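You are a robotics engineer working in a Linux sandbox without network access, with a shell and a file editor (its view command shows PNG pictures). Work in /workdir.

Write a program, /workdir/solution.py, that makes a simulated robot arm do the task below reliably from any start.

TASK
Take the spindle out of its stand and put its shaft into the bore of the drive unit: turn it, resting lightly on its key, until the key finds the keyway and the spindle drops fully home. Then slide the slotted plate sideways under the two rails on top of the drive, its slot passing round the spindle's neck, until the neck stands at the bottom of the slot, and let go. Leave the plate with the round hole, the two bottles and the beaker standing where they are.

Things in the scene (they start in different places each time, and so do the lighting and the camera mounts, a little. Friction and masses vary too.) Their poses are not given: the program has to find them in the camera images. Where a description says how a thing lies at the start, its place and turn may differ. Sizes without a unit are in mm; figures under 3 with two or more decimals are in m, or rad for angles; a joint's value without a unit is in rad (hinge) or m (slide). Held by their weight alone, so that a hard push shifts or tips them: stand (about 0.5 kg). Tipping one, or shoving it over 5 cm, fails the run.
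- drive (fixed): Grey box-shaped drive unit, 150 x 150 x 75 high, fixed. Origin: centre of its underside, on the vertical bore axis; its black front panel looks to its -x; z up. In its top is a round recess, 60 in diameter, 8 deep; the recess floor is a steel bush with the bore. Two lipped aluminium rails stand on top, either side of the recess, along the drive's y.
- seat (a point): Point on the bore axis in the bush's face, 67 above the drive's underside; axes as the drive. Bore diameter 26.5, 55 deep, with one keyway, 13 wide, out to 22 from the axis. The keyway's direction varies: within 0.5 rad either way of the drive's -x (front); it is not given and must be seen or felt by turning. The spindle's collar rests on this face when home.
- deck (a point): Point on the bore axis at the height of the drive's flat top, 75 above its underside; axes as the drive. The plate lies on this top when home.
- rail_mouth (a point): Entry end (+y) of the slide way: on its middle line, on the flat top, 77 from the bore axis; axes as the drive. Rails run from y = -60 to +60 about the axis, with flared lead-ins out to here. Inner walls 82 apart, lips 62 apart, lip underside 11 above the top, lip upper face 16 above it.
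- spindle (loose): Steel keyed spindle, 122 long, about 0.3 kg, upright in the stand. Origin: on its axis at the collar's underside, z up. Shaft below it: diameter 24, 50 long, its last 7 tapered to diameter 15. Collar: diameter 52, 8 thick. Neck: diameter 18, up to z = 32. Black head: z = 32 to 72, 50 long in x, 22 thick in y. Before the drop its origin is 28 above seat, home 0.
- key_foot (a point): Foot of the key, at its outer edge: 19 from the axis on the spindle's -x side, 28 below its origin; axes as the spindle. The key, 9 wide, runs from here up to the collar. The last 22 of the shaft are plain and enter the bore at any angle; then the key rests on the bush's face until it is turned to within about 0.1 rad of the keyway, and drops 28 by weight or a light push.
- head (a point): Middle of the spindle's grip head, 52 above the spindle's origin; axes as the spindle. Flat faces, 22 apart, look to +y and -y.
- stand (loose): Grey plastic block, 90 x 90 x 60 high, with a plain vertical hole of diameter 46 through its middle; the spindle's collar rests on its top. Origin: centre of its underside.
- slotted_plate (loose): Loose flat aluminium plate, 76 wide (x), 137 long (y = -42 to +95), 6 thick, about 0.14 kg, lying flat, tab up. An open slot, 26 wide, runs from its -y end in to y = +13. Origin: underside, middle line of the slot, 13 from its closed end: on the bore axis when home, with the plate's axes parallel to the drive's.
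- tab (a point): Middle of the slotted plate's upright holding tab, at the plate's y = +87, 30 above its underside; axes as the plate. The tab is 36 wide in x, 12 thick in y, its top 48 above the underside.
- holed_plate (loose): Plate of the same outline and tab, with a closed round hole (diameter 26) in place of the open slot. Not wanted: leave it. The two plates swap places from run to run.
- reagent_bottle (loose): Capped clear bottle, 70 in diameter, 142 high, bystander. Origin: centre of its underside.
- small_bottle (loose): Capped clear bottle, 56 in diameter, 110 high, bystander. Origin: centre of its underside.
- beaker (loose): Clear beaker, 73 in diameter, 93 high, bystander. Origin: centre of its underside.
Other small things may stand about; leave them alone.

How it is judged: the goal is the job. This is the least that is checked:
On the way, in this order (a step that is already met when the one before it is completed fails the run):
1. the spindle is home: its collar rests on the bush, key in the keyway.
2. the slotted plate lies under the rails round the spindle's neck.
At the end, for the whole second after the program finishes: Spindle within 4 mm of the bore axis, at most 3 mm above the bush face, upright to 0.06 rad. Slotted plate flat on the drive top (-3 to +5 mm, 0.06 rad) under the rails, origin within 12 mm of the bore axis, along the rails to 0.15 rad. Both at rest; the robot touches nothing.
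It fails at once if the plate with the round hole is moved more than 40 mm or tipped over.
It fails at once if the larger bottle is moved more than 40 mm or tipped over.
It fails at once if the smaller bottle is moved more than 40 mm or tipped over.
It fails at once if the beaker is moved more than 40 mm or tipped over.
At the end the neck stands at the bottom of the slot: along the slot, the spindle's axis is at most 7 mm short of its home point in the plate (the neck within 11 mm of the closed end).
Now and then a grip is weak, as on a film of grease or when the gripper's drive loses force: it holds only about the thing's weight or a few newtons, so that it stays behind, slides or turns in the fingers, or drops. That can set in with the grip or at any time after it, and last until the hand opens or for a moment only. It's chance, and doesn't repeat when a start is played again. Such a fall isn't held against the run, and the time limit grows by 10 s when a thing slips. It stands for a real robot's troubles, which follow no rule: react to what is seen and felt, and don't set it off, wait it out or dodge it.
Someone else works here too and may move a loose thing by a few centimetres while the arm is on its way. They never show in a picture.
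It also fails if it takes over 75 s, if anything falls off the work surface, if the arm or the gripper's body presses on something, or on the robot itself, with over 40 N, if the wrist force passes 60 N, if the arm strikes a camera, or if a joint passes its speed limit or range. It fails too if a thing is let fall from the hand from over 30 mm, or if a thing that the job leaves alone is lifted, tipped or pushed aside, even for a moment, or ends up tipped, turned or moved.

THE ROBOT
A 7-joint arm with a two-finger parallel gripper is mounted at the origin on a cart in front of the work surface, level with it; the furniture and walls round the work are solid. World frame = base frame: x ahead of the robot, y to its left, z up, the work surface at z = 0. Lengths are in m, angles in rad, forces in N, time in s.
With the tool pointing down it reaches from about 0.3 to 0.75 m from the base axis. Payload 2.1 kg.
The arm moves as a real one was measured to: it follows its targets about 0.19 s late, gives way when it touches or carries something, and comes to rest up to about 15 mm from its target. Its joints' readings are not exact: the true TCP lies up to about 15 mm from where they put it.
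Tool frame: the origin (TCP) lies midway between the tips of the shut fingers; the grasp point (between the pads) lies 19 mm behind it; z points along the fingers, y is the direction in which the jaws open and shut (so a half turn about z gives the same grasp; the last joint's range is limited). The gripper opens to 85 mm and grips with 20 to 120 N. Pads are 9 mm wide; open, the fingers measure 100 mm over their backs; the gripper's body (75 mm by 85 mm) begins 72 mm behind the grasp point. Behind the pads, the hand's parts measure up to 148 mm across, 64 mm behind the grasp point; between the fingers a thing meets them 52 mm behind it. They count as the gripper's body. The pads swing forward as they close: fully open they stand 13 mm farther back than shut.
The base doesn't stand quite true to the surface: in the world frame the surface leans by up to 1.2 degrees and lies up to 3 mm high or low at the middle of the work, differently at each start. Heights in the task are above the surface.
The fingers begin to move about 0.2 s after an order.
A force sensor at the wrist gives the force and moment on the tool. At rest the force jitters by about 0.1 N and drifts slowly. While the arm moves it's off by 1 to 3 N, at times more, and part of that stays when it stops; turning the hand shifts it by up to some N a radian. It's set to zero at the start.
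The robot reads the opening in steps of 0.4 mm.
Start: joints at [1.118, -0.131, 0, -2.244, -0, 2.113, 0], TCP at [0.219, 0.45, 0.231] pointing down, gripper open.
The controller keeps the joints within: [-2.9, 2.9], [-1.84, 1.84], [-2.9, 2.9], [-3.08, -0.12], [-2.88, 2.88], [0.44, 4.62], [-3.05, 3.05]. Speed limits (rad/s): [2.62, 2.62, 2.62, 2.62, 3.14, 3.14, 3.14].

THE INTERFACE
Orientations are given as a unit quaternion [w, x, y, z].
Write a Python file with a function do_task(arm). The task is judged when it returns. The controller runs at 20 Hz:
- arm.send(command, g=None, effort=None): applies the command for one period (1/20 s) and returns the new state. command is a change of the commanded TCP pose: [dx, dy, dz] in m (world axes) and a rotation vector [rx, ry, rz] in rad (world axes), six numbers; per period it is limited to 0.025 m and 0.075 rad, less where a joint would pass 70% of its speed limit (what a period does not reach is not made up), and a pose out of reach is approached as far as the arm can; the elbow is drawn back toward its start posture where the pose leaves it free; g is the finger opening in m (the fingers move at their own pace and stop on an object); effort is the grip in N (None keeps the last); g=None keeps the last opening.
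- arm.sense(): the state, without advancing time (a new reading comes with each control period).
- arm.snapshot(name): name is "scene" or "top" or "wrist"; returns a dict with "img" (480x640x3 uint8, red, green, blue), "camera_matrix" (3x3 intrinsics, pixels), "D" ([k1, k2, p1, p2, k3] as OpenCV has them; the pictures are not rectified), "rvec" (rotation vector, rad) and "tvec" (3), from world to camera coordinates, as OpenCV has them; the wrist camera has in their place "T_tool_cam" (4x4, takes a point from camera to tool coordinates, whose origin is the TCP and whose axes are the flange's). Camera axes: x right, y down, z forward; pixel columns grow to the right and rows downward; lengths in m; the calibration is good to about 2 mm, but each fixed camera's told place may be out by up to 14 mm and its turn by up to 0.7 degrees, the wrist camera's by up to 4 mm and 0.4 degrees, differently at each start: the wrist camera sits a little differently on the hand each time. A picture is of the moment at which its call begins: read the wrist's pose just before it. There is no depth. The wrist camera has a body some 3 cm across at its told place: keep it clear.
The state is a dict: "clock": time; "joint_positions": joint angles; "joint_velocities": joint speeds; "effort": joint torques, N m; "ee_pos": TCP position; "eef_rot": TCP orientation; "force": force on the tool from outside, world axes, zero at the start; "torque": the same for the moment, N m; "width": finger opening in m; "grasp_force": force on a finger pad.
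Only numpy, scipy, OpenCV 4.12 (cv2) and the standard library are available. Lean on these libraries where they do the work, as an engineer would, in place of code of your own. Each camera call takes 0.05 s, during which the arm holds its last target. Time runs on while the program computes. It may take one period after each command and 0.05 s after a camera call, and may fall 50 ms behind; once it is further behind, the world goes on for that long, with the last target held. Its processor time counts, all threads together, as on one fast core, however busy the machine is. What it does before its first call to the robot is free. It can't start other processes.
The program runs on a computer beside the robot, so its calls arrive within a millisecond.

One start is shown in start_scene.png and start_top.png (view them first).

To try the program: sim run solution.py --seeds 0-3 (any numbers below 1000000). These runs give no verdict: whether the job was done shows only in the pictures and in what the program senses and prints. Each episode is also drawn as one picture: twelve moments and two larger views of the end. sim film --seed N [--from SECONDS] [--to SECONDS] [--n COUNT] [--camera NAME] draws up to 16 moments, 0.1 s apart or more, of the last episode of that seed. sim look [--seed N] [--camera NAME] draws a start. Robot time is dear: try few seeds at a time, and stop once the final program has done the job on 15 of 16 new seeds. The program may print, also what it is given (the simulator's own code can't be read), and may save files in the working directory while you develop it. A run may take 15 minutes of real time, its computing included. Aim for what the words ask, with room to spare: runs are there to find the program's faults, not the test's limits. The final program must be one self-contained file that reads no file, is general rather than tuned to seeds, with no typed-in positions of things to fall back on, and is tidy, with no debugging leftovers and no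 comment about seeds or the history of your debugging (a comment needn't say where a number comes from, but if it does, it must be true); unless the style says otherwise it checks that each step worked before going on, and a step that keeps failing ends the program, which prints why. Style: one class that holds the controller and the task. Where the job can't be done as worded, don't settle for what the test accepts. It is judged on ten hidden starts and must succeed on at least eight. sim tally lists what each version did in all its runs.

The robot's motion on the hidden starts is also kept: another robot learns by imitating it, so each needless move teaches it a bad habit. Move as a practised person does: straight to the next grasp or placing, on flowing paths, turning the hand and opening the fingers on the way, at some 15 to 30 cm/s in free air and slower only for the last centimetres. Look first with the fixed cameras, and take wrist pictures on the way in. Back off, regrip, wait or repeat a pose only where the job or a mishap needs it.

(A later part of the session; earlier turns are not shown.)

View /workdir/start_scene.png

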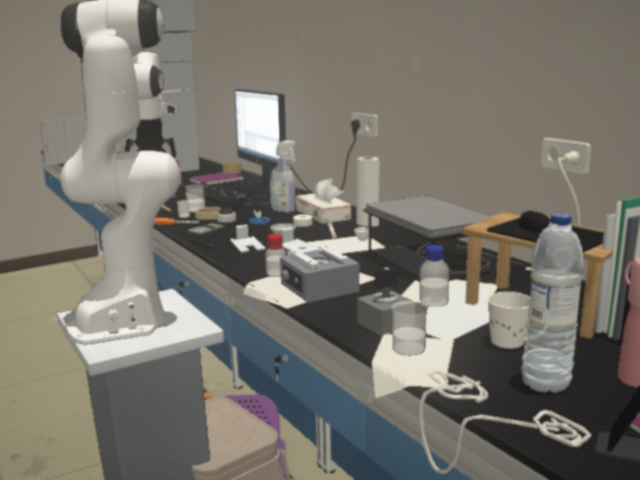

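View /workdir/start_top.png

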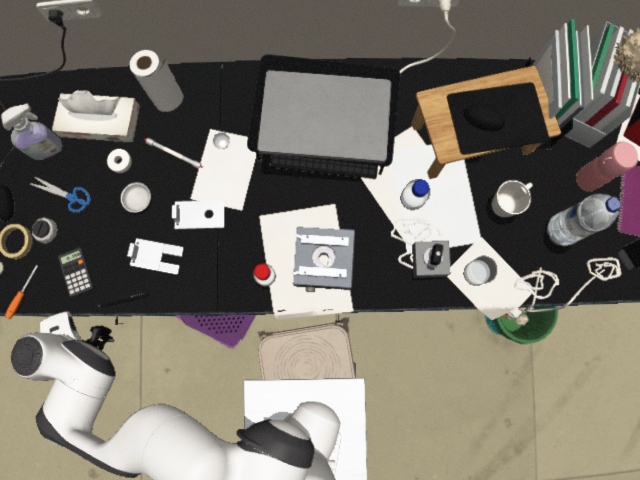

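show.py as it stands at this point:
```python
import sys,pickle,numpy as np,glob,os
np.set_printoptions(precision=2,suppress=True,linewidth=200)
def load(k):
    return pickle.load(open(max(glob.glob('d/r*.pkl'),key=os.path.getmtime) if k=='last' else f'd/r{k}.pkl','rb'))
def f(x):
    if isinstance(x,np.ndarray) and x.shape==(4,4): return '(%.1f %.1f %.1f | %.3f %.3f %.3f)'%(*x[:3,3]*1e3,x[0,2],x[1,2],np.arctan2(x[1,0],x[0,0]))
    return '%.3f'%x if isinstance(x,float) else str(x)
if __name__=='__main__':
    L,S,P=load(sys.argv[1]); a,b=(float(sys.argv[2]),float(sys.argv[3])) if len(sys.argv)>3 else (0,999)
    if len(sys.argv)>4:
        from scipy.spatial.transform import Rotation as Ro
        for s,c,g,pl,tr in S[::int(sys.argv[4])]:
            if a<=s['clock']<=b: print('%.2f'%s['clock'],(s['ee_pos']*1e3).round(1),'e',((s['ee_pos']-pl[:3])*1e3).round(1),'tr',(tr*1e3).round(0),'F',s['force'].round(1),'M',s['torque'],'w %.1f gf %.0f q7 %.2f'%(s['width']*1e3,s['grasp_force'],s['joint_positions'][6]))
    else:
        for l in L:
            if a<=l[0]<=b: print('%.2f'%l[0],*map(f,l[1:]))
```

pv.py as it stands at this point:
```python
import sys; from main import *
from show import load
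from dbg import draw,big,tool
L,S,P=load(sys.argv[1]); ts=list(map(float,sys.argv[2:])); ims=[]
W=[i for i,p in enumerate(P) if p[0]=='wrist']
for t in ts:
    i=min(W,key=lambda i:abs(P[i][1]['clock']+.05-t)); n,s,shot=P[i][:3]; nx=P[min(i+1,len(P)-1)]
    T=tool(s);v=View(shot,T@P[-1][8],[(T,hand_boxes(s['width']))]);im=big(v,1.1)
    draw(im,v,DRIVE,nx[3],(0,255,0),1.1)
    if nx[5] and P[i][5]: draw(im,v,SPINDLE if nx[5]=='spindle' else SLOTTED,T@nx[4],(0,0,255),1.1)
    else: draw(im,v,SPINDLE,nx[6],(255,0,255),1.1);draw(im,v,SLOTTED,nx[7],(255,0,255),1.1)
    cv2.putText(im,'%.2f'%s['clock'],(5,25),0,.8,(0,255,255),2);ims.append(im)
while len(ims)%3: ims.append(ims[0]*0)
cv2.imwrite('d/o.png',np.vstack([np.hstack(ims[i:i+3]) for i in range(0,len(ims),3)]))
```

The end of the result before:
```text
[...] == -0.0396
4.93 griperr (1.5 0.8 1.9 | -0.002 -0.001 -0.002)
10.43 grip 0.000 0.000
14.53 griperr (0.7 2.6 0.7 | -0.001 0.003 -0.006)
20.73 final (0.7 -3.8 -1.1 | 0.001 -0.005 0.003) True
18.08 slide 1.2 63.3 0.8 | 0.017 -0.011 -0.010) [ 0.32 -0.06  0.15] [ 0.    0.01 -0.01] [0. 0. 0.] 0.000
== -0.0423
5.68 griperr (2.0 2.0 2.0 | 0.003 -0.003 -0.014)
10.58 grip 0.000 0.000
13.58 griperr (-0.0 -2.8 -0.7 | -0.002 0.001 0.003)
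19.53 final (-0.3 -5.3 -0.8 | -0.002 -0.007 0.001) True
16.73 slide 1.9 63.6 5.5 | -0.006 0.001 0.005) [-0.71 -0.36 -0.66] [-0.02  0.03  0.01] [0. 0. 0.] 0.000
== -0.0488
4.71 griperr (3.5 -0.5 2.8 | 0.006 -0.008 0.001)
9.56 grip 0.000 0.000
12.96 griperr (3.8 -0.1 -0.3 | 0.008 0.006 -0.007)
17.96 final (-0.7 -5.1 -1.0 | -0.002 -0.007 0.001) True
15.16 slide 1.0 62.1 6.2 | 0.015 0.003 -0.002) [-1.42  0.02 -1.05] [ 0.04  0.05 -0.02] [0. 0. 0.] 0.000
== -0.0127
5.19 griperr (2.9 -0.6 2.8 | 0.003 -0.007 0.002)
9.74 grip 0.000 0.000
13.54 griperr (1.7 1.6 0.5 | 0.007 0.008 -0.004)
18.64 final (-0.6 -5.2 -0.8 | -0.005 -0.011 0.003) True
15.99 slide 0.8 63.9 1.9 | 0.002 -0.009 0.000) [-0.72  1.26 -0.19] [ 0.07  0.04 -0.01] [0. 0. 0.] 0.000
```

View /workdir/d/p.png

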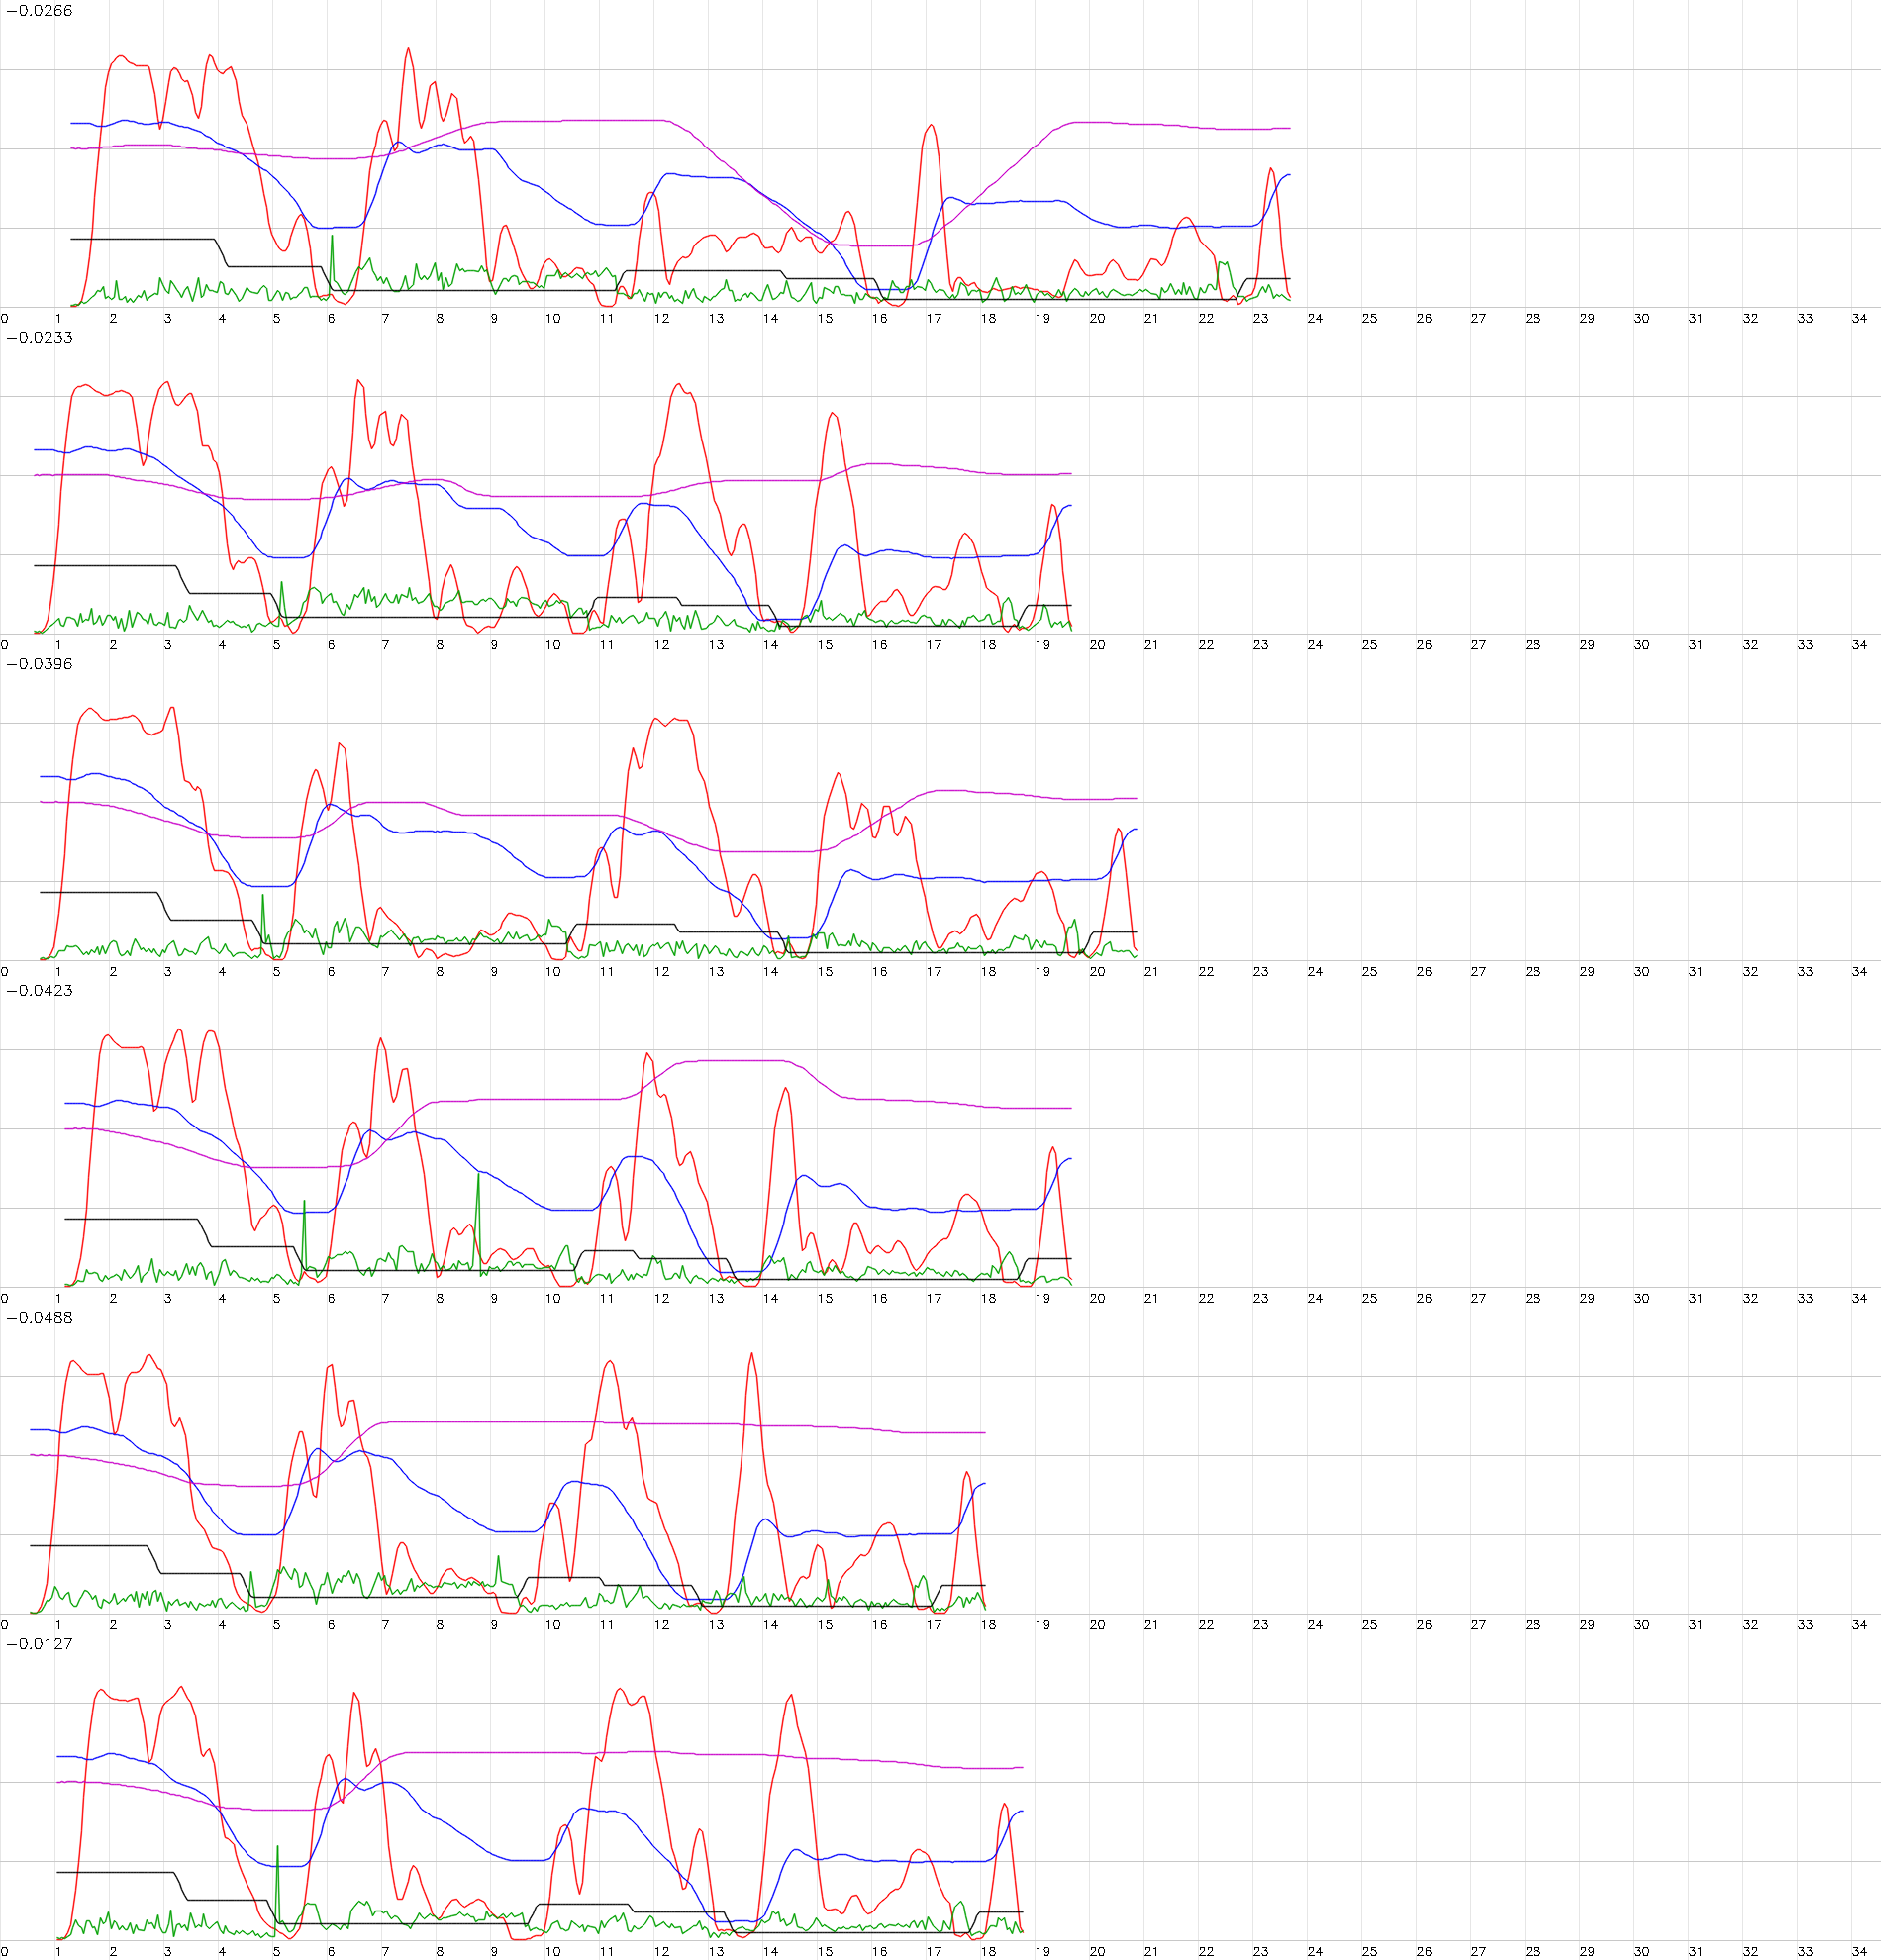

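```bash
cd /workdir; python3 show.py -0.0396 2 9 | grep -v held; python3 show.py -0.0423 7.4 9.2 | grep -v held; python3 show.py -0.0488 13.5 15.6 | grep -v held; python3 pv.py -0.0396 2.4 5.8 6.2 6.6 7 7.4
```

View /workdir/d/o.png

```text
3.18 spindle (417.3 -276.4 63.6 | 0.003 0.000 0.298) 1.000
3.38 spindle (416.3 -275.9 61.9 | 0.008 0.003 0.296) 0.966
3.73 spindle (414.2 -275.1 62.0 | 0.011 0.004 0.288) 0.967
4.93 griperr (1.5 0.8 1.9 | -0.002 -0.001 -0.002)
5.43 drive (542.9 -129.2 -0.0 | 0.000 -0.000 -0.216) 0.000 0.012
5.83 drive (542.9 -129.2 -0.0 | 0.000 -0.000 -0.216) 0.000 0.175
6.23 drive (542.9 -129.2 -0.0 | 0.000 -0.000 -0.216) 0.000 0.403
6.63 drive (549.2 -146.2 6.5 | 0.010 0.019 -0.212) 0.984 0.660
7.03 drive (549.4 -146.0 6.6 | 0.010 0.019 -0.211) 0.979 0.571
7.43 drive (549.3 -145.9 6.4 | 0.010 0.019 -0.211) 0.944 0.688
7.83 drive (549.4 -145.8 6.3 | 0.010 0.019 -0.211) 0.943 0.675
8.23 drive (549.5 -145.4 6.4 | 0.010 0.019 -0.211) 0.949 0.636
8.48 keyway 0.340 [0.11 0.12 0.07 0.16 0.15 0.17 0.13 0.12 0.14 0.18 0.14 0.15 0.21 0.26 0.32 0.59 0.7  0.47 0.23 0.2  0.22] [64. 74. 78. 78. 77. 75. 70.]
8.53 ins (3.4 -0.1 127.1 | 0.004 -0.001 0.331) [-0.19 -0.29 -0.38] [0.02 0.01 0.01] False
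8.58 ins (3.2 0.2 127.0 | 0.003 -0.001 0.338) [-0.07 -0.3   0.08] [0.01 0.01 0.01] False
8.63 ins (2.9 0.5 126.7 | 0.003 -0.001 0.343) [-0.37 -0.    0.58] [-0.    0.01  0.  ] False
8.68 ins (2.7 0.8 126.1 | 0.001 -0.001 0.346) [-0.24 -0.21 -0.14] [ 0.02  0.01 -0.  ] False
8.73 ins (2.4 0.8 125.1 | 0.000 -0.000 0.347) [ 0.1   0.09 -0.03] [ 0.04  0.   -0.  ] False
8.73 drive (549.6 -145.1 6.5 | 0.010 0.019 -0.210) 0.958 0.634
8.83 ins (1.0 0.3 121.9 | -0.001 -0.000 0.346) [-0.23  0.23 -0.91] [ 0.03 -0.01 -0.01] False
8.88 ins (0.1 0.0 120.2 | -0.000 -0.000 0.346) [-0.62 -0.01 -0.41] [-0.    0.05  0.  ] False
8.93 ins (-0.8 -0.2 118.7 | -0.000 -0.000 0.345) [-0.46 -0.23 -0.43] [0.02 0.01 0.01] False
8.98 ins (-1.5 -0.5 117.2 | -0.000 -0.000 0.345) [-0.01  0.07 -0.14] [0.01 0.05 0.  ] False
7.78 drive (531.0 42.3 1.4 | -0.043 -0.028 -0.283) 0.842 0.798
8.18 drive (530.1 38.0 2.8 | -0.026 0.021 -0.282) 0.967 0.729
8.33 keyway -0.360 [0.25 0.22 0.27 0.4  0.48 0.38 0.3  0.22 0.16 0.15 0.15 0.19 0.17 0.15 0.14 0.14 0.16 0.12 0.12 0.13 0.14] [104. 104. 104. 104. 104. 104. 104.]
8.38 ins (-2.6 -5.5 139.8 | -0.012 -0.045 -0.356) [-0.96 -0.52  0.4 ] [-0.04  0.04  0.  ] False
8.43 ins (-4.1 -5.4 136.7 | -0.008 -0.043 -0.355) [-1.74 -0.65 -0.5 ] [-0.09  0.04 -0.  ] False
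8.48 ins (-5.5 -4.6 133.9 | -0.004 -0.042 -0.356) [-0.03  0.02 -0.4 ] [-0.11 -0.02  0.01] False
8.53 ins (-6.7 -3.2 130.8 | -0.000 -0.039 -0.358) [-0.59 -0.57 -0.33] [-0.04  0.02 -0.01] False
8.58 ins (-7.6 -1.5 127.6 | 0.002 -0.034 -0.359) [-1.06 -0.06 -0.6 ] [-0.04  0.04  0.  ] False
8.63 ins (-7.9 0.5 124.2 | 0.002 -0.030 -0.360) [-1.25  0.43  0.6 ] [0.01 0.03 0.01] False
8.68 ins (-7.5 2.3 120.8 | 0.002 -0.026 -0.360) [-0.9   0.99  0.01] [0.08 0.05 0.  ] False
8.68 drive (529.9 38.8 2.9 | -0.026 0.021 -0.281) 0.949 0.638
8.78 ins (-5.3 3.1 114.5 | 0.001 -0.018 -0.362) [-3.67 -1.5  16.19] [-0.45  0.96  0.05] False
8.83 ins (-3.1 3.4 114.5 | -0.002 -0.017 -0.363) [-0.22 -0.44  1.15] [ 0.05 -0.05 -0.02] False
8.88 ins (-1.6 3.2 113.8 | -0.002 -0.014 -0.363) [ 0.09 -0.18  0.43] [ 0.08 -0.04 -0.01] False
8.93 ins (-0.8 2.6 112.7 | -0.002 -0.010 -0.364) [-0.2   0.07  0.88] [ 0.08 -0.05  0.01] False
8.98 ins (-0.7 1.9 111.3 | -0.001 -0.006 -0.365) [-0.51  0.43 -0.19] [ 0.06 -0.03  0.  ] False
9.03 ins (-0.9 1.0 109.4 | 0.001 -0.003 -0.365) [-1.06 -0.75  0.3 ] [ 0.06  0.03 -0.  ] False
9.08 ins (-0.9 0.4 107.4 | 0.002 -0.000 -0.366) [-0.64  0.31  0.15] [ 0.12 -0.12  0.  ] False
9.13 ins (-0.4 0.1 105.2 | 0.002 0.001 -0.366) [-0.71 -0.46 -0.04] [0.07 0.   0.01] False
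9.18 ins (0.0 -0.1 102.9 | 0.002 0.001 -0.366) [-0.13 -0.06  0.45] [ 0.08  0.   -0.01] False
9.18 drive (529.8 39.0 2.7 | -0.026 0.021 -0.280) 0.950 0.653
13.81 drive (544.0 119.1 6.8 | -0.033 0.020 -0.192) 0.000 0.000
14.21 drive (546.0 120.2 7.1 | -0.033 0.020 -0.192) 0.800 0.098
14.36 slide (-3.4 91.7 5.2 | 0.001 -0.007 0.014) [-1.16 -1.27 -0.9 ] [ 0.02 -0.05  0.  ] [0. 0. 0.] 0.000
14.41 slide (-2.0 92.2 2.7 | 0.003 -0.007 0.012) [-0.45 -1.46 -1.65] [ 0.04 -0.03 -0.01] [0. 0. 0.] 0.000
14.46 slide (-1.1 92.7 1.2 | 0.003 -0.007 0.011) [-0.53 -0.17 -1.41] [ 0.1  -0.   -0.01] [0. 0. 0.] 0.000
14.51 slide (-0.6 92.6 0.8 | 0.003 -0.007 0.009) [-0.48  0.8  -1.51] [ 0.13  0.01 -0.  ] [0. 0. 0.] 0.000
14.56 slide (-0.1 92.1 1.1 | 0.003 -0.008 0.007) [-1.29  0.9  -1.26] [0.13 0.01 0.01] [0. 0. 0.] 0.000
14.61 slide (0.9 91.5 1.7 | 0.002 -0.008 0.005) [-0.83  0.77 -1.15] [ 0.07  0.09 -0.  ] [0. 0. 0.] 0.000
14.61 drive (546.0 120.2 7.1 | -0.033 0.020 -0.192) 0.000 0.063
14.71 slide (3.1 89.2 3.4 | -0.001 -0.009 -0.000) [-1.3   0.49 -0.12] [0.11 0.04 0.  ] [0. 0. 0.] 0.000
14.76 slide (4.3 87.9 4.6 | -0.002 -0.009 -0.003) [-0.95  0.96 -1.19] [ 0.07  0.05 -0.01] [0. 0. 0.] 0.000
14.81 slide (5.3 86.6 5.8 | -0.003 -0.010 -0.006) [-0.86  0.27 -1.  ] [ 0.07  0.03 -0.  ] [0. 0. 0.] 0.000
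14.86 slide (6.1 84.8 6.7 | -0.004 -0.010 -0.007) [-0.8   0.36 -0.3 ] [ 0.1   0.04 -0.  ] [0. 0. 0.] 0.000
14.91 slide (6.2 82.2 7.4 | -0.003 -0.009 -0.007) [-1.16  0.78 -0.14] [ 0.12  0.   -0.02] [0. 0. 0.] 0.000
14.96 slide (5.7 78.7 7.6 | -0.000 -0.007 -0.006) [-1.43  0.52 -0.14] [ 0.11 -0.    0.01] [0. 0. 0.] 0.000
15.01 slide (4.6 74.6 7.5 | 0.003 -0.005 -0.005) [-1.1  -0.09 -1.14] [ 0.12  0.01 -0.04] [0. 0. 0.] 0.000
15.01 drive (545.0 121.0 7.8 | -0.033 0.020 -0.192) 0.902 0.146
15.11 slide (2.6 65.5 6.3 | 0.011 0.001 -0.003) [-1.03 -0.08 -1.7 ] [ 0.1   0.02 -0.01] [0. 0. 0.] 0.000
15.16 slide (1.0 62.1 6.2 | 0.015 0.003 -0.002) [-1.42  0.02 -1.05] [ 0.04  0.05 -0.02] [0. 0. 0.] 0.000
15.21 slide (-0.5 59.9 6.0 | 0.017 0.004 -0.002) [-2.09  0.51 -1.1 ] [0.03 0.02 0.01] [-0.03  0.    0.  ] 0.000
15.26 slide (-0.9 60.1 5.6 | 0.014 -0.000 -0.002) [-0.44  3.83 -1.12] [ 1.31 -0.09 -0.05] [-0.03  0.    0.  ] 0.000
15.31 slide (-1.1 60.0 5.1 | 0.012 -0.003 -0.002) [-1.    1.92 -0.41] [ 0.5  -0.02 -0.05] [-0.03  0.    0.  ] 0.000
15.36 slide (-1.3 59.9 4.3 | 0.009 -0.006 -0.002) [-0.4   1.64 -0.5 ] [ 0.5  -0.01 -0.06] [-0.03  0.    0.  ] 0.000
15.41 slide (-2.1 58.9 3.4 | 0.009 -0.006 -0.001) [-0.88  0.8  -0.74] [ 0.16  0.04 -0.03] [-0.03  0.    0.  ] 0.000
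15.46 slide (-2.8 57.1 2.3 | 0.009 -0.005 -0.001) [-1.51  1.39 -0.92] [ 0.13  0.04 -0.01] [-0.03  0.    0.  ] 0.000
15.51 slide (-3.1 55.0 1.4 | 0.009 -0.004 -0.001) [-1.09  0.96 -0.9 ] [ 0.11  0.06 -0.02] [-0.03  0.    0.  ] 0.000
15.56 slide (-2.9 52.5 0.5 | 0.009 -0.004 -0.000) [-1.76  1.09 -1.25] [ 0.1   0.03 -0.01] [-0.03  0.    0.  ] 0.000
```

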